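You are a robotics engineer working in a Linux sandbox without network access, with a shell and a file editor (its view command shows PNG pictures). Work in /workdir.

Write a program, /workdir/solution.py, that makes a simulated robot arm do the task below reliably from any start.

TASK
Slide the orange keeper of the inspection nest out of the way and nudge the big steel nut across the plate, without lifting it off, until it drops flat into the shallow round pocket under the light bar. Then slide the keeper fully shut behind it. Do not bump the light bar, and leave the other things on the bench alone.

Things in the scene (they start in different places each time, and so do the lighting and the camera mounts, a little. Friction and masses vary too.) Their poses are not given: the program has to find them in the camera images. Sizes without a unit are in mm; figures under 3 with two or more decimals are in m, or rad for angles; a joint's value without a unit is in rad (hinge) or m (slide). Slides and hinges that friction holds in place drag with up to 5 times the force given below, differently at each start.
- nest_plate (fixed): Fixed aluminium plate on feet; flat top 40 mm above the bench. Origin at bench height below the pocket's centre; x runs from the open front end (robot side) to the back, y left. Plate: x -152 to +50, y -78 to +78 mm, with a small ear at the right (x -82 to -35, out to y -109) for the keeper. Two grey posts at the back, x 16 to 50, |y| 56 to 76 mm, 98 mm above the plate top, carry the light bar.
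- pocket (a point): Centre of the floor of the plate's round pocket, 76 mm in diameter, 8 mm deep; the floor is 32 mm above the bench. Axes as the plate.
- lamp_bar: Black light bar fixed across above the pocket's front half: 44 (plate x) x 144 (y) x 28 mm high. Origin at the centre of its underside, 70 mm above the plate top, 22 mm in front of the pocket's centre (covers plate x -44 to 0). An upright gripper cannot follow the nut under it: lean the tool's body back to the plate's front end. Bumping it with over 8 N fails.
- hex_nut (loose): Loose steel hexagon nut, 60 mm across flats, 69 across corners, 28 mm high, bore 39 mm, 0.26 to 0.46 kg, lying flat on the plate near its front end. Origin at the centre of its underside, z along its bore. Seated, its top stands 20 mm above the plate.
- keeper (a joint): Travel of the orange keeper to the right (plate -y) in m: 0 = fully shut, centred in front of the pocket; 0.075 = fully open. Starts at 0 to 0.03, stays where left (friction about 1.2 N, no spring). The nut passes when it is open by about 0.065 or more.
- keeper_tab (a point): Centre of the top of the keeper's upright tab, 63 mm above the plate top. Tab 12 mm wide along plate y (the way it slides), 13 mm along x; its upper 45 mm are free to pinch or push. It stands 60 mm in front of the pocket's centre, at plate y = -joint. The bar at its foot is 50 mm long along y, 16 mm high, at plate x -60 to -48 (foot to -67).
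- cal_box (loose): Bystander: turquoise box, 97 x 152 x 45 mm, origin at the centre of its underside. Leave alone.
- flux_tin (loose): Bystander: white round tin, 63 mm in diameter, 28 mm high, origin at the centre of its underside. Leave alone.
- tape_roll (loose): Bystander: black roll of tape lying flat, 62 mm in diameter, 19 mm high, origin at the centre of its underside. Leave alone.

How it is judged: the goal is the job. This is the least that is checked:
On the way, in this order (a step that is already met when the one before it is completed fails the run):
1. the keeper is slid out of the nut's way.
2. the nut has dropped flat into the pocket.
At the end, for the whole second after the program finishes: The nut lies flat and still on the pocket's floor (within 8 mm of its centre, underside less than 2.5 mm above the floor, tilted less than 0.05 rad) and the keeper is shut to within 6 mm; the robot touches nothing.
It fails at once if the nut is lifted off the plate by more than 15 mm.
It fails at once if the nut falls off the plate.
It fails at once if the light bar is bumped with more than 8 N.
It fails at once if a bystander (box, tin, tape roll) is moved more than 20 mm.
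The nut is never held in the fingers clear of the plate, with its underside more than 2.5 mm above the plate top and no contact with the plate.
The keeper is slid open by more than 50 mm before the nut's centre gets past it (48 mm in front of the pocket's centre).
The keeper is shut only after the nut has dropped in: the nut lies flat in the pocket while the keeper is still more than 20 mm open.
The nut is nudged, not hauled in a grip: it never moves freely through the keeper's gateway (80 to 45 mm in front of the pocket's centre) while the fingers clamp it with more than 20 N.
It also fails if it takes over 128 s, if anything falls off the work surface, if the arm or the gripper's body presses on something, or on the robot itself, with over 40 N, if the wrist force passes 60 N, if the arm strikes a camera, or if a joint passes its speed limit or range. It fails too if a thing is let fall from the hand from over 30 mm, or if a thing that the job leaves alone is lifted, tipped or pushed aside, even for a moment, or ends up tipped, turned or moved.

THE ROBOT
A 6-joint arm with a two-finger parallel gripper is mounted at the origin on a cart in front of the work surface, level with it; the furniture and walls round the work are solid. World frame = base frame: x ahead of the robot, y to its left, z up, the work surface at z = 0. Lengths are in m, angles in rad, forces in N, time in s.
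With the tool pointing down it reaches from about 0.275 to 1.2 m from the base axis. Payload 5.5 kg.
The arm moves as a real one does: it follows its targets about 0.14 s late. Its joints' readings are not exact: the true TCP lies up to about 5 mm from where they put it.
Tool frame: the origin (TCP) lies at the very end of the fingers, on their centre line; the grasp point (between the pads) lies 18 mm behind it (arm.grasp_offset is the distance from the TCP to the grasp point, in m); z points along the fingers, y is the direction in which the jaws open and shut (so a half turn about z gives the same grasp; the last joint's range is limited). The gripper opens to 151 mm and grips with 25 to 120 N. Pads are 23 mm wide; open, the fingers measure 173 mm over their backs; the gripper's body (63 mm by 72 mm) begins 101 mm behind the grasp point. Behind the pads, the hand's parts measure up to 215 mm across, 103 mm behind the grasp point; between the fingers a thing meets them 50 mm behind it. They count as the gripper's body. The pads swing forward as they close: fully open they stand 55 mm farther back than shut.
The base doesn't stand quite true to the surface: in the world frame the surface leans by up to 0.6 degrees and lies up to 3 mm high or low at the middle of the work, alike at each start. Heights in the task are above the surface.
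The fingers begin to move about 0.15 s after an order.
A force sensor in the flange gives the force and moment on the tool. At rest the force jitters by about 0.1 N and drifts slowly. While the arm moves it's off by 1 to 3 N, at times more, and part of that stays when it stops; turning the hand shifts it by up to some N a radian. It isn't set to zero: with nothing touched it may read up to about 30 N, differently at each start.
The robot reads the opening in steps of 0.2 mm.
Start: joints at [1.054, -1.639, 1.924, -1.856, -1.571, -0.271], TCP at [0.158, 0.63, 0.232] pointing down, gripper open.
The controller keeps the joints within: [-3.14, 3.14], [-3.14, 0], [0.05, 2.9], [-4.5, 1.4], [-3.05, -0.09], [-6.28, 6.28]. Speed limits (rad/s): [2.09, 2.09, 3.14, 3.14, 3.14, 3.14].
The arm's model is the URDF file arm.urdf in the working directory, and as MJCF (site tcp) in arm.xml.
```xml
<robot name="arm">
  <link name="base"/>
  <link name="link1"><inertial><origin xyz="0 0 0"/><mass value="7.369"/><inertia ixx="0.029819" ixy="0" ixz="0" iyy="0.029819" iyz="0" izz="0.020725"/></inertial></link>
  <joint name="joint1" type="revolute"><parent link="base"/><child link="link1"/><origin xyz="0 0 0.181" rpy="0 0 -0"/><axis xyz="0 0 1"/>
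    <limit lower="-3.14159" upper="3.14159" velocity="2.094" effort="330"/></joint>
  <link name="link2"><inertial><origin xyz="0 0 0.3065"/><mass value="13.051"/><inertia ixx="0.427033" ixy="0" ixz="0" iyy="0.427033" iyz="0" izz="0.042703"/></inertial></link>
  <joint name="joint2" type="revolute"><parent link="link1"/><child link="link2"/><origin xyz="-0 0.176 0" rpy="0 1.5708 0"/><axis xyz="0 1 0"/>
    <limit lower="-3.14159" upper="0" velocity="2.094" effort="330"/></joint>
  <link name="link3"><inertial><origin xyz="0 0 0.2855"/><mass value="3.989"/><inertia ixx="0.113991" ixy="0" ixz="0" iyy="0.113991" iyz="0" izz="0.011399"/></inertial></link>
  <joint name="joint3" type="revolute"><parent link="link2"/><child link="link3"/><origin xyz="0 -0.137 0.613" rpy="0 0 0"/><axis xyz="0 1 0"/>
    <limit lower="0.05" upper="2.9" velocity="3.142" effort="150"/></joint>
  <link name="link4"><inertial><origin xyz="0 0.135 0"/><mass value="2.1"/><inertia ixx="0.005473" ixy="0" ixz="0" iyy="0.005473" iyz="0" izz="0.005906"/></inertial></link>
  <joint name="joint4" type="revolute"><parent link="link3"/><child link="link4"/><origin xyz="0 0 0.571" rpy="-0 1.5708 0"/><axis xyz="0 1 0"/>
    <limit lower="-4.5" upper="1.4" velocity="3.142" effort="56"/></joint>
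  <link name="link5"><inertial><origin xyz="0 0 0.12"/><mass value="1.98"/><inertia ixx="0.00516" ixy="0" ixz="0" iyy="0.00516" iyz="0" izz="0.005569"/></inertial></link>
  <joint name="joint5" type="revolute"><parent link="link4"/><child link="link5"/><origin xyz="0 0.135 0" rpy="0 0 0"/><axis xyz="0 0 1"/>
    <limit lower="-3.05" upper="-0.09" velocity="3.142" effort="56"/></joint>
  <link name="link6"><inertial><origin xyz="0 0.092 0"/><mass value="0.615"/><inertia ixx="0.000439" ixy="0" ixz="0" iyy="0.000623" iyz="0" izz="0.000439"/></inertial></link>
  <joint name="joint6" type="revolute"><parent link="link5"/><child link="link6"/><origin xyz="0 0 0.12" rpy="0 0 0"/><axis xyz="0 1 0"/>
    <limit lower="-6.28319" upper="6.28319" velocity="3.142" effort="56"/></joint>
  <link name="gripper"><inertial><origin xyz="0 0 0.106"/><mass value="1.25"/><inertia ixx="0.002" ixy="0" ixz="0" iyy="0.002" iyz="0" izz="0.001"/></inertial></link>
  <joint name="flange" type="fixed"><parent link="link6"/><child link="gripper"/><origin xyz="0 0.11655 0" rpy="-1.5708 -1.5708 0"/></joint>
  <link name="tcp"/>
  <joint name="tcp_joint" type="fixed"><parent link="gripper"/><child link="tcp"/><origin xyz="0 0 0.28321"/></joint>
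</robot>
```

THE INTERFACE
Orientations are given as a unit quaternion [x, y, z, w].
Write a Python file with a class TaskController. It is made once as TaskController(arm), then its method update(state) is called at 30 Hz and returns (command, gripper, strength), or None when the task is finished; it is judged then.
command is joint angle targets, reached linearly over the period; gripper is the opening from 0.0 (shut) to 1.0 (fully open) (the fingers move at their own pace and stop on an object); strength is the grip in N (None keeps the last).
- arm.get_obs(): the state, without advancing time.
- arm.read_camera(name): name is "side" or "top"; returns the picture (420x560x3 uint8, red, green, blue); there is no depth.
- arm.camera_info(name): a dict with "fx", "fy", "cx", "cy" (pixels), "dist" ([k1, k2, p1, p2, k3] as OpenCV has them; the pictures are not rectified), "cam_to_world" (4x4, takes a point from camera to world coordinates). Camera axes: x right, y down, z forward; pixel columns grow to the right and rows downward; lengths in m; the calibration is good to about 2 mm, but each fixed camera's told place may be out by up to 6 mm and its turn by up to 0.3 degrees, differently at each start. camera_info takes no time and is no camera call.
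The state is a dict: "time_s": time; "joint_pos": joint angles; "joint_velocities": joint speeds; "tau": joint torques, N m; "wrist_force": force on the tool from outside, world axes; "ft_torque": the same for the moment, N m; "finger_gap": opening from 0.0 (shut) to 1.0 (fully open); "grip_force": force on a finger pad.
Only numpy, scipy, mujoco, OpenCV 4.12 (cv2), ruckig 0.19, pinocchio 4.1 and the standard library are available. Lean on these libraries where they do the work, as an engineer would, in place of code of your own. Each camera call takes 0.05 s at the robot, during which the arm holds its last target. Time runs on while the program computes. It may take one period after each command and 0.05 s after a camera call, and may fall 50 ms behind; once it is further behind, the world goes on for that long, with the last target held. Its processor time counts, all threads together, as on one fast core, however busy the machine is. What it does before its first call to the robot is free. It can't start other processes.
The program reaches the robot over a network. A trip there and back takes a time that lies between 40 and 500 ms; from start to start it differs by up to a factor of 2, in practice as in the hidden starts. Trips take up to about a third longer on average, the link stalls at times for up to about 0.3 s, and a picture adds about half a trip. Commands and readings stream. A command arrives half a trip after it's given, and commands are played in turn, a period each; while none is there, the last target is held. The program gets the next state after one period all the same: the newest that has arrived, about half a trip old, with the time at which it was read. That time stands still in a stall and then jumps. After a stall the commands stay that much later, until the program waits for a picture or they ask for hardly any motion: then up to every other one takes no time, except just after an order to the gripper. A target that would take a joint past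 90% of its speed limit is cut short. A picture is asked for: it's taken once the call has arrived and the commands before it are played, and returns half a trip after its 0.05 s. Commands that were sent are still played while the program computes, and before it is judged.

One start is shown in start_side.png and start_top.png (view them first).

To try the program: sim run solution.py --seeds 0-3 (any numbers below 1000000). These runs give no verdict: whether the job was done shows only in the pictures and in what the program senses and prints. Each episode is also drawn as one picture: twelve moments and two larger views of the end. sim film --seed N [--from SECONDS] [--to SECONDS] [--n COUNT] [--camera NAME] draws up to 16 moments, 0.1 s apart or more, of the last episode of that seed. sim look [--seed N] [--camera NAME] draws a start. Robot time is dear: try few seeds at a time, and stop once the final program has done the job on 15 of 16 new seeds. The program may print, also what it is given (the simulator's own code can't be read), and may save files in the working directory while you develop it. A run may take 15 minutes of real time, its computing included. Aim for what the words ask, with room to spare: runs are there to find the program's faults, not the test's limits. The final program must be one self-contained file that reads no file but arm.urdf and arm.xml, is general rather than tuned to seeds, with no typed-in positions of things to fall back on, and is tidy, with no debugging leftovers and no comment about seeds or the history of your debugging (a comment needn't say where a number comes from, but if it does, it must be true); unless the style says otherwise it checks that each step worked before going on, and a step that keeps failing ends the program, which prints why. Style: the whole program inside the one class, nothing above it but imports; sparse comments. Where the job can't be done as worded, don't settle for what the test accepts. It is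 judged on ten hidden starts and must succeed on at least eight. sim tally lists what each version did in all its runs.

View /workdir/start_side.png

View /workdir/start_top.png

```bash
cd /workdir; ls -la; cat arm.xml; sim --help; sim run --help; sim look --help; sim film --help; nproc
```

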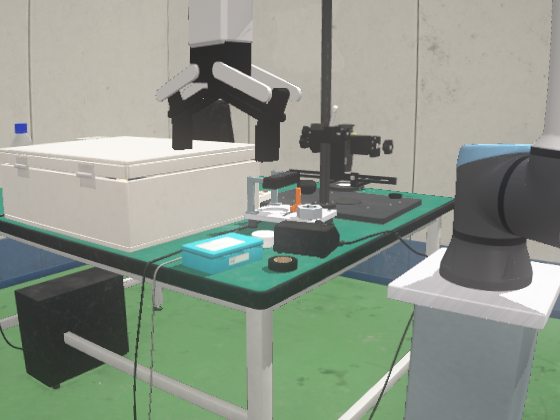

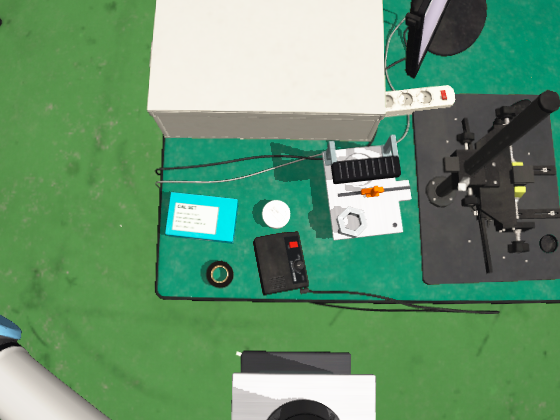

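```text
total 548
drwxr-xr-x  3 agent agent   4096 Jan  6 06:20 .
drwxr-xr-x 23 root  root    4096 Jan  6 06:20 ..
-rw-r--r--  1 agent agent   2863 Jan  1  1970 arm.urdf
-rw-r--r--  1 agent agent   1917 Jan  1  1970 arm.xml
drwxr-xr-x  2 agent agent   4096 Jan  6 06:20 pics
-rw-r--r--  1 agent agent 267266 Jan  1  1970 start_side.png
-rw-r--r--  1 agent agent 270281 Jan  1  1970 start_top.png
<mujoco model="arm">
  <compiler angle="radian" eulerseq="XYZ"/>
  <worldbody>
    <body name="link1" pos="0 0 0.181" euler="0 0 -0">
      <joint name="joint1" axis="0 0 1" range="-3.14159 3.14159" armature="7.42"/>
      <inertial pos="0 0 0" mass="7.369" fullinertia="0.029819 0.029819 0.020725 0 0 0"/>
      <body name="link2" pos="-0 0.176 0" euler="0 1.5708 0">
        <joint name="joint2" axis="0 1 0" range="-3.14159 0" armature="7.43"/>
        <inertial pos="0 0 0.3065" mass="13.051" fullinertia="0.427033 0.427033 0.042703 0 0 0"/>
        <body name="link3" pos="0 -0.137 0.613" euler="0 0 0">
          <joint name="joint3" axis="0 1 0" range="0.05 2.9" armature="2.79"/>
          <inertial pos="0 0 0.2855" mass="3.989" fullinertia="0.113991 0.113991 0.011399 0 0 0"/>
          <body name="link4" pos="0 0 0.571" euler="-0 1.5708 0">
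            <joint name="joint4" axis="0 1 0" range="-4.5 1.4" armature="0.85"/>
            <inertial pos="0 0.135 0" mass="2.1" fullinertia="0.005473 0.005473 0.005906 0 0 0"/>
            <body name="link5" pos="0 0.135 0" euler="0 0 0">
              <joint name="joint5" axis="0 0 1" range="-3.05 -0.09" armature="0.842"/>
              <inertial pos="0 0 0.12" mass="1.98" fullinertia="0.00516 0.00516 0.005569 0 0 0"/>
              <body name="link6" pos="0 0 0.12" euler="0 0 0">
                <joint name="joint6" axis="0 1 0" range="-6.28319 6.28319" armature="0.833"/>
                <inertial pos="0 0.092 0" mass="0.615" fullinertia="0.000439 0.000623 0.000439 0 0 0"/>
                <body name="gripper" pos="0 0.11655 0" euler="-1.5708 -1.5708 0">
                  <inertial pos="0 0 0.106" mass="1.25" diaginertia="0.002 0.002 0.001"/>
                  <site name="tcp" pos="0 0 0.28321"/>
                </body>
              </body>
            </body>
          </body>
        </body>
      </body>
    </body>
  </worldbody>
</mujoco>usage: sim [-h] {run,look,film,tally} ...

positional arguments:
  {run,look,film,tally}

options:
  -h, --help            show this help message and exit
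usage: sim run [-h] [--seeds SEEDS] [--film] program

positional arguments:
  program

options:
  -h, --help     show this help message and exit
  --seeds SEEDS
  --film
usage: sim look [-h] [--seed SEED] [--camera CAMERA]

options:
  -h, --help       show this help message and exit
  --seed SEED
  --camera CAMERA
usage: sim film [-h] [--seed SEED] [--from START] [--to STOP] [--n N]
                [--camera CAMERA]

options:
  -h, --help       show this help message and exit
  --seed SEED
  --from START
  --to STOP
  --n N
  --camera CAMERA
4
```

```bash
cd /workdir; for s in 0 1 2 3 4 5; do sim look --seed $s; done; ls pics; sim tally
```

```text
picture: /workdir/pics/look_1.png
picture: /workdir/pics/look_2.png
picture: /workdir/pics/look_3.png
picture: /workdir/pics/look_4.png
picture: /workdir/pics/look_5.png
picture: /workdir/pics/look_6.png
look_1.png
look_2.png
look_3.png
look_4.png
look_5.png
look_6.png
no runs yet
```

```bash
cd /workdir; python -c "
import cv2,numpy as np
ims=[cv2.imread(f'pics/look_{i}.png') for i in range(1,7)]
print(ims[0].shape)
cv2.imwrite('m.png',np.vstack([np.hstack(ims[i:i+2]) for i in (0,2,4)]))
"
```

View /workdir/m.png

```text
(420, 560, 3)
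```

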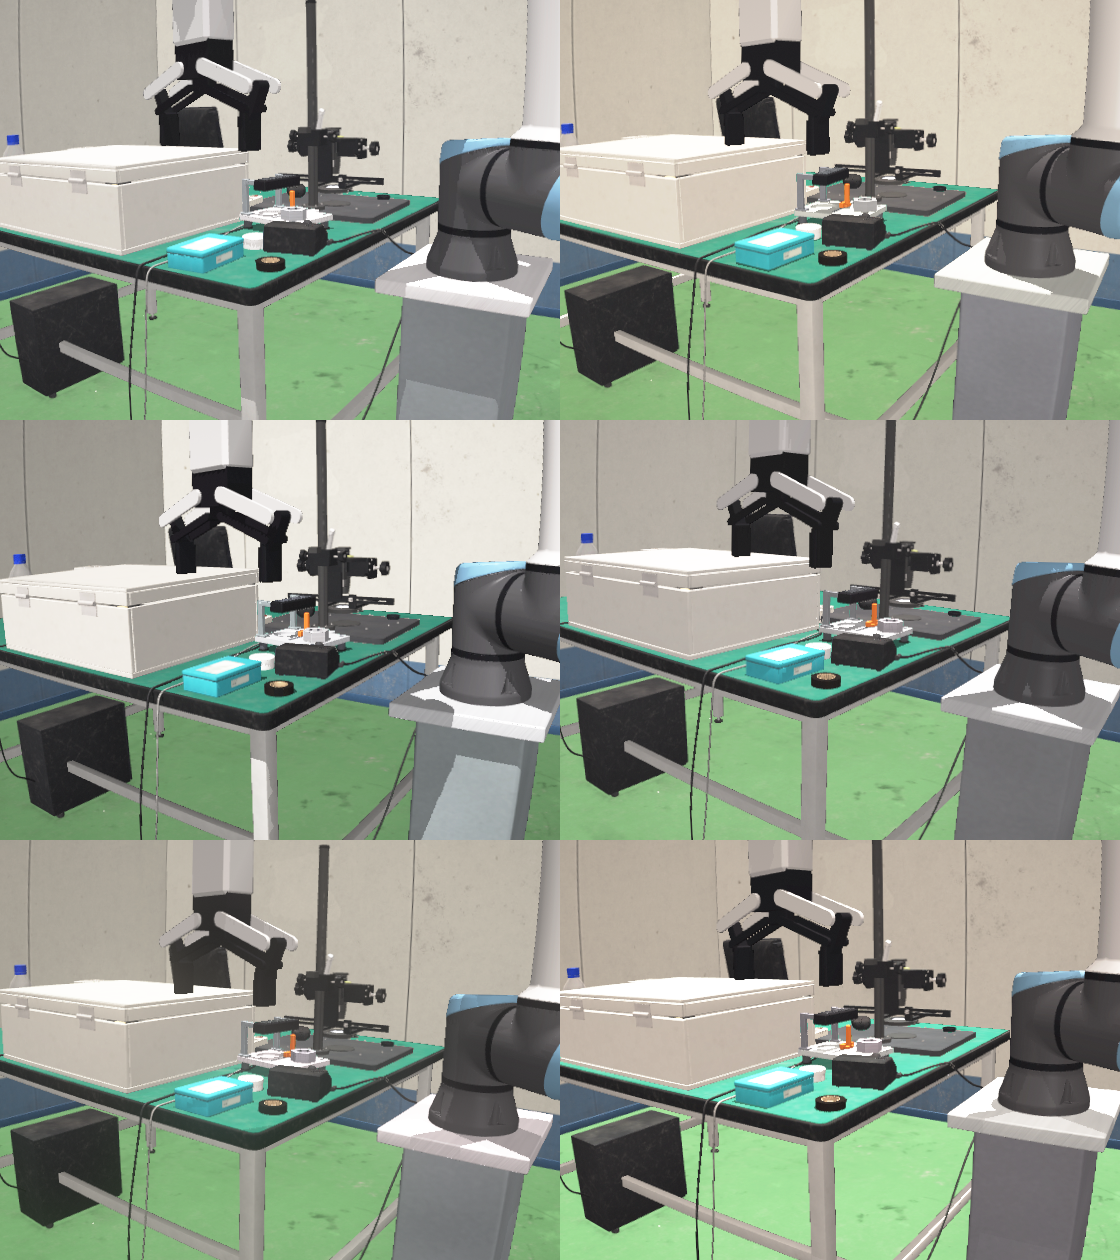

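```bash
cd /workdir; mkdir -p d; for s in 0 1 2 3 4 5; do mv pics/look_$((s+1)).png d/look_side_$s.png; done; for s in $(seq 0 23); do p=$(sim look --seed $s --camera top | awk '{print $2}'); mv $p d/look_top_$s.png; done; python -c "
import cv2,numpy as np
ims=[cv2.resize(cv2.imread(f'd/look_top_{i}.png')[110:290,270:470],None,fx=2,fy=2,interpolation=cv2.INTER_CUBIC) for i in range(16)]
cv2.imwrite('m.png',np.vstack([np.hstack(ims[i:i+4]) for i in (0,4,8,12)]))
"
```

View /workdir/m.png

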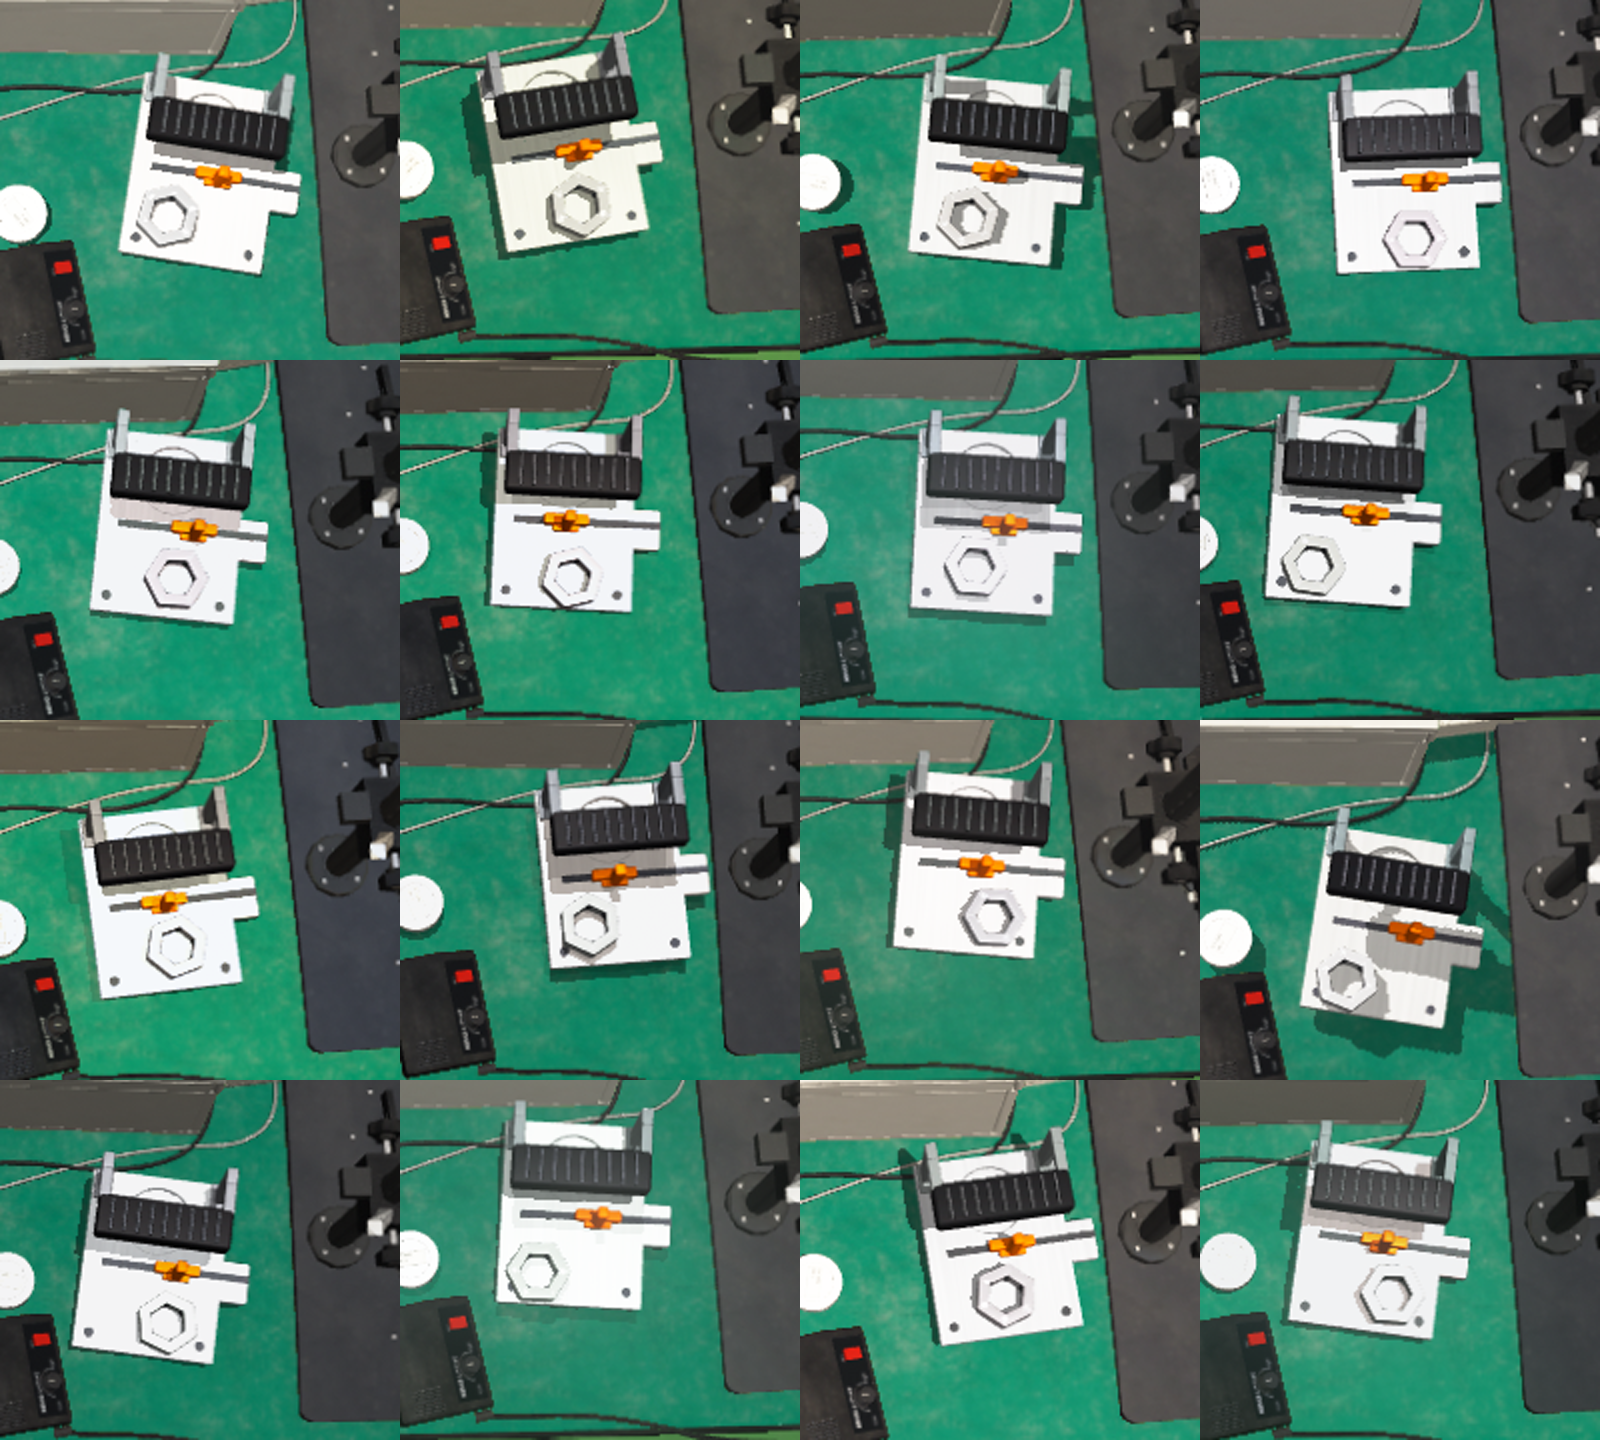

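```bash
cd /workdir; cat > probe1.py <<'E'
import numpy as np, cv2, pickle
class TaskController:
    def __init__(s, arm):
        s.arm=arm; s.g=s.run(); s.log=[]; s.shots=[]
    def update(s, st):
        s.st=st; s.log.append(st)
        return next(s.g,None)
    def shot(s,n):
        s.shots.append((n,s.arm.read_camera(n),s.st))
    def run(s):
        q=np.array(s.st['joint_pos'])
        info={n:s.arm.camera_info(n) for n in('top','side')}
        print(info, s.st)
        s.shot('top'); s.shot('side')
        for g in (0.5,0.3,0.0):
            for i in range(45): yield q,g,25
            s.shot('side')
        for i in range(45): yield q+np.array([0,0,0,0,0,1.57])*(1-np.cos(np.pi*(i+1)/45))/2,0,25
        for i in range(15): yield q+np.array([0,0,0,0,0,1.57]),0,25
        s.shot('side')
        pickle.dump((info,s.shots,s.log),open('d/p1.pkl','wb'))
E
sim run probe1.py --seeds 0; python -c "
import pickle,cv2,numpy as np
info,sh,log=pickle.load(open('d/p1.pkl','rb'))
ims=[cv2.resize(im[0:230,120:320,::-1],None,fx=2,fy=2,interpolation=cv2.INTER_CUBIC) for n,im,s in sh[1:]]
cv2.imwrite('m.png',np.hstack(ims))
for l in log[::4]: print(round(l['time_s'],3),round(l['finger_gap'],3),np.round(l['joint_pos'][5],3),np.round(l['wrist_force'],2),l['grip_force'])
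"
```

View /workdir/m.png

```text
seed 0: ran (11.57 s)
  peaks (forces smoothed over 0.04 s; joint_speed as a share of its limit): {'wrist_N': 0.23, 'joint_speed': 0.51}
  printed:
    {'top': {'fx': 628.9424867490424, 'fy': 628.9424867490424, 'cx': 289.40828712328727, 'cy': 215.44119564489426, 'dist': array([-0.21967574,  0.        ,  0.        ,  0.        ,  0.        ]), 'cam_to_world': array([[ 0.00262233, -0.98722669,  0.1593003 ,  0.28155349],
           [-0.99996848, -0.00378255, -0.00698047,  0.06468119],
           [ 0.00749387, -0.15927698, -0.98720549,  1.39132599],
           [ 0.        ,  0.        ,  0.        ,  1.        ]])}, 'side': {'fx': 555.6340588642579, 'fy': 555.6340588642579, 'cx': 275.4764651223372, 'cy': 203.29147140757505, 'dist': array([-0.2198737,  0.       ,  0.       ,  0.       ,  0.       ]), 'cam_to_world': array([[-0.82615129, -0.09034488,  0.55615812, -0.2719308 ],
           [-0.56333481,  0.15225576, -0.81207886,  1.11322052],
           [-0.01131111, -0.98420322, -0.17668071,  0.32666535],
           [ 0.        ,  0.        ,  0.        ,  1.        ]])}} {'time_s': 0.0, 'joint_pos': array([ 1.05399263, -1.63870392,  1.92421418, -1.85629729, -1.57079861,
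           -0.2710194 ]), 'joint_velocities': array([ 5.67399630e-05, -2.78769893e-05, -1.05779093e-03,  1.88356447e-04,
           -8.97493826e-04, -3.12080261e-04]), 'tau': array([-1.15907689e-01, -3.97415926e+01, -4.72521717e+01, -4.57790770e+00,
            5.98828637e-03,  1.75290447e-02]), 'wrist_force': array([ 2.64398615,  4.81408671, -8.04652107]), 'ft_torque': array([ 0.12562391, -0.15937888, -0.05337763]), 'grip_force': 0.0, 'finger_gap': 0.9994562334217507}
seed 0 drawn, picture: /workdir/pics/film_1_0.png
1 run
0.0 0.999 -0.271 [ 2.64  4.81 -8.05] 0.0
1.175 0.999 -0.271 [ 2.7   4.6  -8.17] 0.0
1.342 0.999 -0.271 [ 2.83  4.75 -8.21] 0.0
1.475 0.999 -0.271 [ 2.56  4.76 -8.22] 0.0
1.567 0.999 -0.271 [ 2.67  4.74 -8.08] 0.0
1.675 0.94 -0.271 [ 2.61  4.89 -8.05] 0.0
1.875 0.738 -0.271 [ 2.55  4.98 -8.11] 0.0
2.008 0.561 -0.271 [ 2.81  4.98 -8.35] 0.0
2.142 0.5 -0.271 [ 2.88  5.03 -8.09] 0.0
2.25 0.5 -0.271 [ 2.59  5.09 -8.31] 0.0
2.358 0.5 -0.271 [ 2.7   5.2  -8.31] 0.0
2.533 0.5 -0.271 [ 2.5   4.96 -8.1 ] 0.0
3.325 0.5 -0.271 [ 2.79  4.96 -8.23] 0.0
3.458 0.5 -0.271 [ 2.71  5.06 -8.1 ] 0.0
3.533 0.5 -0.271 [ 2.82  5.13 -8.21] 0.0
3.7 0.5 -0.271 [ 2.7   5.02 -8.29] 0.0
3.85 0.379 -0.271 [ 2.65  5.06 -8.43] 0.0
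3.958 0.3 -0.271 [ 2.85  4.87 -8.16] 0.0
4.125 0.3 -0.271 [ 2.65  5.03 -8.15] 0.0
4.192 0.3 -0.271 [ 2.52  4.95 -8.23] 0.0
4.383 0.3 -0.271 [ 2.81  4.89 -8.24] 0.0
4.467 0.3 -0.271 [ 2.61  5.02 -8.45] 0.0
4.625 0.3 -0.271 [ 2.57  4.92 -8.3 ] 0.0
5.425 0.3 -0.271 [ 2.69  4.91 -8.24] 0.0
5.5 0.3 -0.271 [ 2.57  5.01 -8.4 ] 0.0
5.608 0.3 -0.271 [ 2.79  5.08 -8.05] 0.0
5.842 0.3 -0.271 [ 2.91  4.86 -8.17] 0.0
5.908 0.296 -0.271 [ 2.66  5.14 -8.31] 0.0
6.108 0.09 -0.271 [ 2.66  4.9  -8.08] 0.0
6.233 0.0 -0.271 [ 2.63  5.01 -8.15] 0.0
6.333 0.0 -0.271 [ 2.8   4.96 -8.32] 0.0
6.483 0.0 -0.271 [ 2.65  5.06 -8.21] 0.0
6.625 0.0 -0.271 [ 2.5   5.   -8.16] 0.0
6.783 0.0 -0.271 [ 2.61  5.16 -8.12] 0.0
7.442 0.0 -0.271 [ 2.58  5.01 -8.26] 0.0
7.65 -0.0 -0.271 [ 2.74  4.91 -8.11] 0.0
7.783 0.0 -0.271 [ 2.78  5.04 -8.51] 0.0
7.892 0.0 -0.271 [ 2.82  4.98 -8.23] 0.0
8.05 0.0 -0.259 [ 2.88  5.39 -8.42] 0.0
8.183 -0.0 -0.207 [ 2.91  4.92 -8.07] 0.0
8.3 0.0 -0.135 [ 3.72  4.6  -8.13] 0.0
8.442 0.0 0.011 [ 3.81  4.15 -8.12] 0.0
8.575 0.0 0.162 [ 5.2   3.48 -8.79] 0.0
8.658 0.0 0.273 [ 5.63  2.31 -8.87] 0.0
8.842 0.0 0.56 [ 6.65  2.03 -8.41] 0.0
8.983 0.0 0.784 [ 7.26  0.33 -7.5 ] 0.0
9.1 0.0 0.951 [ 7.53 -0.56 -8.4 ] 0.0
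9.242 0.0 1.119 [ 7.95 -1.44 -8.34] 0.0
9.383 0.0 1.233 [ 7.98 -2.33 -8.31] 0.0
```

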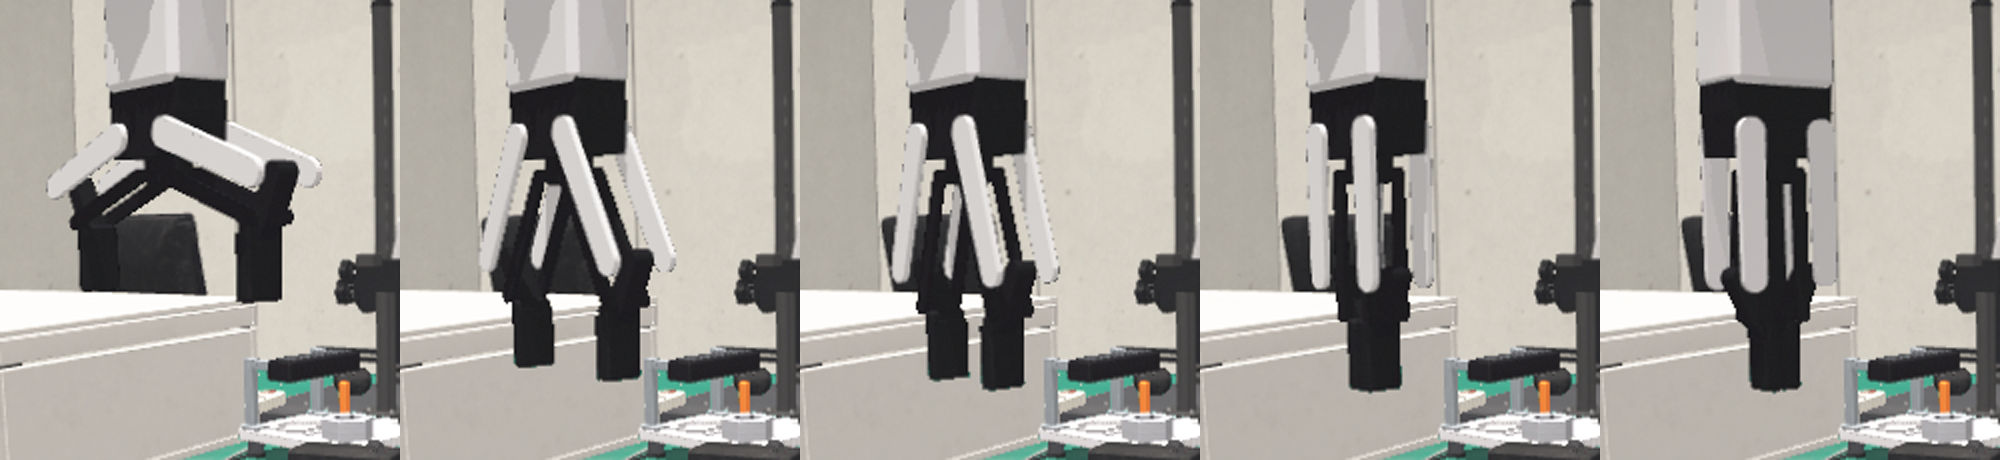

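```bash
cd /workdir; cat > u.py <<'E'
import pickle,cv2,numpy as np,mujoco
m=mujoco.MjModel.from_xml_path('arm.xml'); d=mujoco.MjData(m)
def fk(q):
    d.qpos[:]=q; mujoco.mj_kinematics(m,d); return d.site_xpos[0].copy(),d.site_xmat[0].reshape(3,3).copy()
def proj(c,P):
    T=np.array(c['cam_to_world']); p=(np.asarray(P)-T[:3,3])@T[:3,:3]
    xy=p[...,:2]/p[...,2:]; r2=(xy**2).sum(-1,keepdims=True); xy=xy*(1+c['dist'][0]*r2)
    return xy*[c['fx'],c['fy']]+[c['cx'],c['cy']]
E
python -c "
from u import *
info,sh,log=pickle.load(open('d/p1.pkl','rb'))
out=[]
for k in (3,4,5):
    n,im,s=sh[k]; p,R=fk(s['joint_pos']); print(p,R.round(2), R.T@(p-info['side']['cam_to_world'][:3,3]))
    S=5
    big=cv2.resize(im[20:210,150:280,::-1],None,fx=S,fy=S,interpolation=cv2.INTER_CUBIC)
    def L(a,b,c):
        u=(proj(info['side'],p+np.array([a,b])/1000@R.T)-[150,20]+.5)*S
        cv2.line(big,tuple(u[0].astype(int)),tuple(u[1].astype(int)),c,1)
    for z,hx,hy in((0,11.5,11+s['finger_gap']*75.5),(-36,11.5,11+s['finger_gap']*75.5),(-55,31.5,22+s['finger_gap']*75.5),(-119,31.5,36)):
        c=[(hx,hy,z),(-hx,hy,z),(-hx,-hy,z),(hx,-hy,z)]
        for i in range(4): L(c[i],c[i-1],(0,0,255))
    out.append(big)
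cv2.imwrite('m.png',np.hstack(out))
X,Y=np.meshgrid(np.arange(.75,.35,-.0005),np.arange(.1,-.35,-.0005),indexing='ij')
uv=proj(info['top'],np.dstack([X,Y,X*0+.04])).astype('f')
cv2.imwrite('m2.png',cv2.remap(sh[0][1][...,::-1].copy(),uv[...,0],uv[...,1],cv2.INTER_CUBIC))
"
```

View /workdir/m.png

View /workdir/m2.png

```text
[0.1581742  0.63046627 0.23200785] [[ 0.24  0.97 -0.  ]
 [ 0.97 -0.24 -0.  ]
 [-0.   -0.   -1.  ]] [-0.36359916  0.5346374   0.09466006]
[0.15818118 0.63046901 0.23199678] [[ 0.24  0.97 -0.  ]
 [ 0.97 -0.24 -0.  ]
 [-0.   -0.   -1.  ]] [-0.36358981  0.53464596  0.09467642]
[0.15817816 0.63046662 0.23199942] [[ 0.98 -0.21 -0.  ]
 [-0.21 -0.98 -0.  ]
 [ 0.    0.   -1.  ]] [0.52213616 0.38133498 0.09467922]
```

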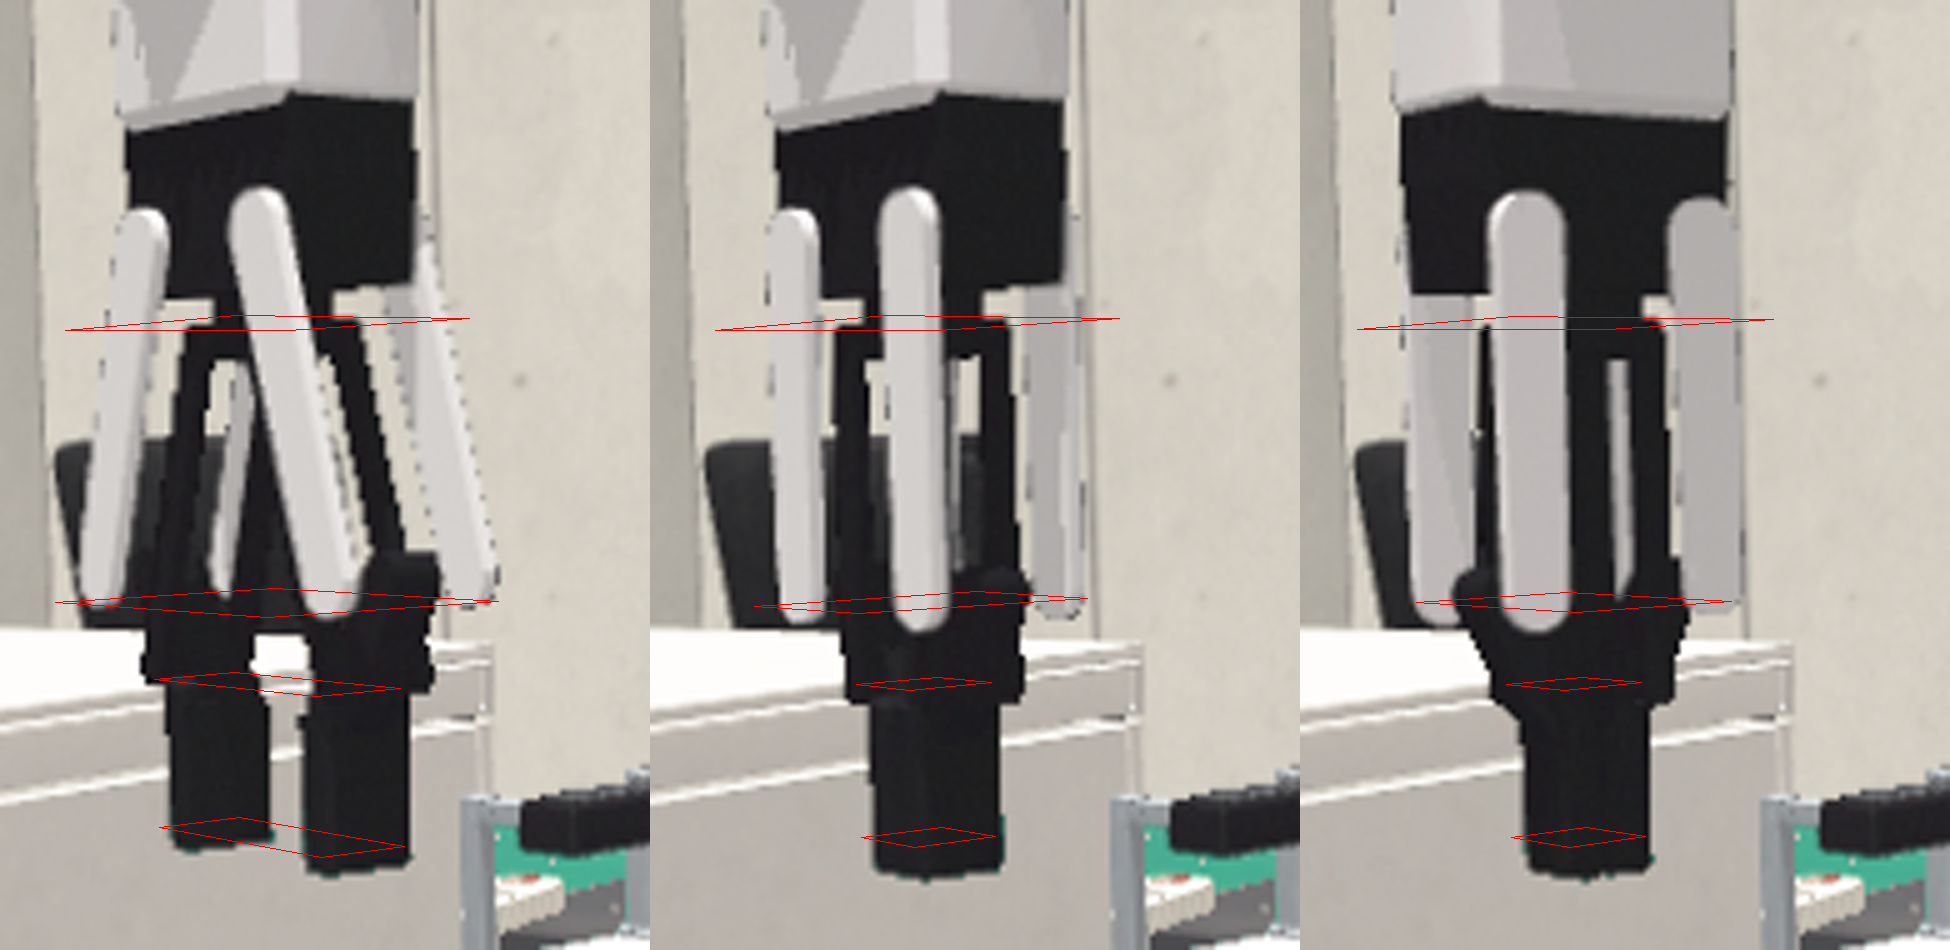

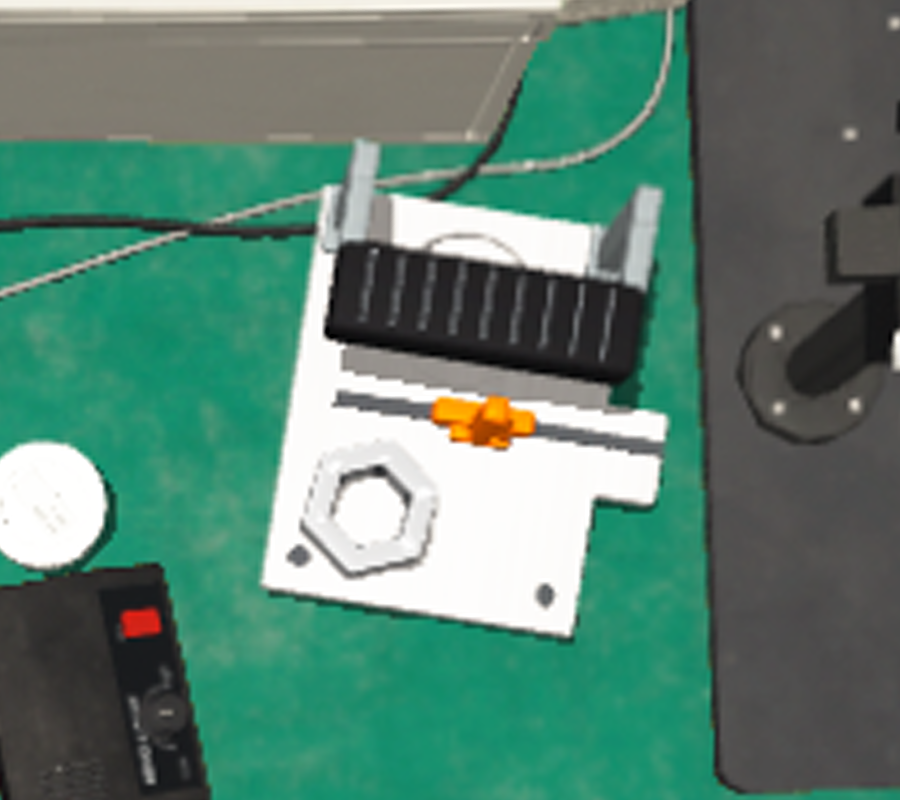

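```bash
cd /workdir; cat > probe2.py <<'E'
import numpy as np, pickle, time, hashlib
class TaskController:
    def __init__(s, arm): s.arm=arm
    def update(s, st):
        info={n:s.arm.camera_info(n) for n in('top','side')}
        ims={n:s.arm.read_camera(n) for n in('top','side')}
        pickle.dump((info,ims),open('d/snap_%d.pkl'%time.time_ns(),'wb'))
E
sim run probe2.py --seeds 0-11 | grep ran; ls d/snap*; for s in $(seq 24 79); do p=$(sim look --seed $s --camera top | awk '{print $2}'); mv $p d/look_top_$s.png; done
```

```text
seed 0: ran (2.56 s)
seed 1: ran (2.9 s)
seed 2: ran (2.81 s)
seed 3: ran (2.57 s)
seed 4: ran (2.88 s)
seed 5: ran (2.9 s)
seed 6: ran (2.88 s)
seed 7: ran (2.63 s)
seed 8: ran (3.16 s)
seed 9: ran (2.79 s)
seed 10: ran (2.33 s)
seed 11: ran (2.25 s)
d/snap_1799216847252379289.pkl
d/snap_1799216853528880464.pkl
d/snap_1799216853947848199.pkl
d/snap_1799216854616994819.pkl
d/snap_1799216865558623058.pkl
d/snap_1799216866176431850.pkl
d/snap_1799216866194044260.pkl
d/snap_1799216866634121133.pkl
d/snap_1799216876977984827.pkl
d/snap_1799216877402098161.pkl
d/snap_1799216877477890877.pkl
d/snap_1799216877941840779.pkl
```

```bash
cd /workdir; cat > t1.py <<'E'
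from u import *
import glob
out=[]
for f in sorted(glob.glob('d/snap*')):
    info,ims=pickle.load(open(f,'rb')); c=info['top']
    print(np.round(c['cam_to_world'][:3,3],3),np.round(c['cam_to_world'][:3,2],3),round(c['fx']),c['dist'][0].round(3),np.round(info['side']['cam_to_world'][:3,3],3))
    X,Y=np.meshgrid(np.arange(.62,.40,-.0005),np.arange(-.02,-.26,-.0005),indexing='ij')
    uv=proj(c,np.dstack([X,Y,X*0+.04])).astype('f')
    out.append(cv2.remap(ims['top'][...,::-1].copy(),uv[...,0],uv[...,1],cv2.INTER_CUBIC))
cv2.imwrite('m.png',np.vstack([np.hstack(out[i:i+4]) for i in (0,4,8)]))
E
python t1.py
```

View /workdir/m.png

```text
[0.282 0.065 1.391] [ 0.159 -0.007 -0.987] 629 -0.22 [-0.272  1.113  0.327]
[0.283 0.046 1.411] [ 0.142 -0.003 -0.99 ] 629 -0.22 [-0.272  1.111  0.342]
[0.268 0.047 1.416] [ 0.155 -0.002 -0.988] 629 -0.22 [-0.249  1.113  0.345]
[0.281 0.054 1.387] [ 0.135 -0.012 -0.991] 629 -0.22 [-0.254  1.118  0.35 ]
[0.284 0.052 1.384] [ 0.161 -0.014 -0.987] 629 -0.22 [-0.265  1.12   0.35 ]
[0.266 0.034 1.415] [ 0.152 -0.    -0.988] 629 -0.22 [-0.269  1.108  0.351]
[0.258 0.052 1.414] [ 0.167 -0.009 -0.986] 629 -0.22 [-0.243  1.108  0.336]
[0.283 0.063 1.384] [ 0.142 -0.032 -0.989] 629 -0.22 [-0.27   1.094  0.321]
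[0.271 0.049 1.417] [ 0.152 -0.019 -0.988] 629 -0.22 [-0.257  1.133  0.326]
[0.259 0.051 1.385] [ 0.176 -0.004 -0.984] 629 -0.22 [-0.267  1.111  0.332]
[0.256 0.048 1.411] [ 0.17   0.008 -0.985] 629 -0.22 [-0.253  1.094  0.334]
[0.257 0.059 1.405] [ 0.17  -0.02  -0.985] 629 -0.22 [-0.243  1.121  0.344]
```

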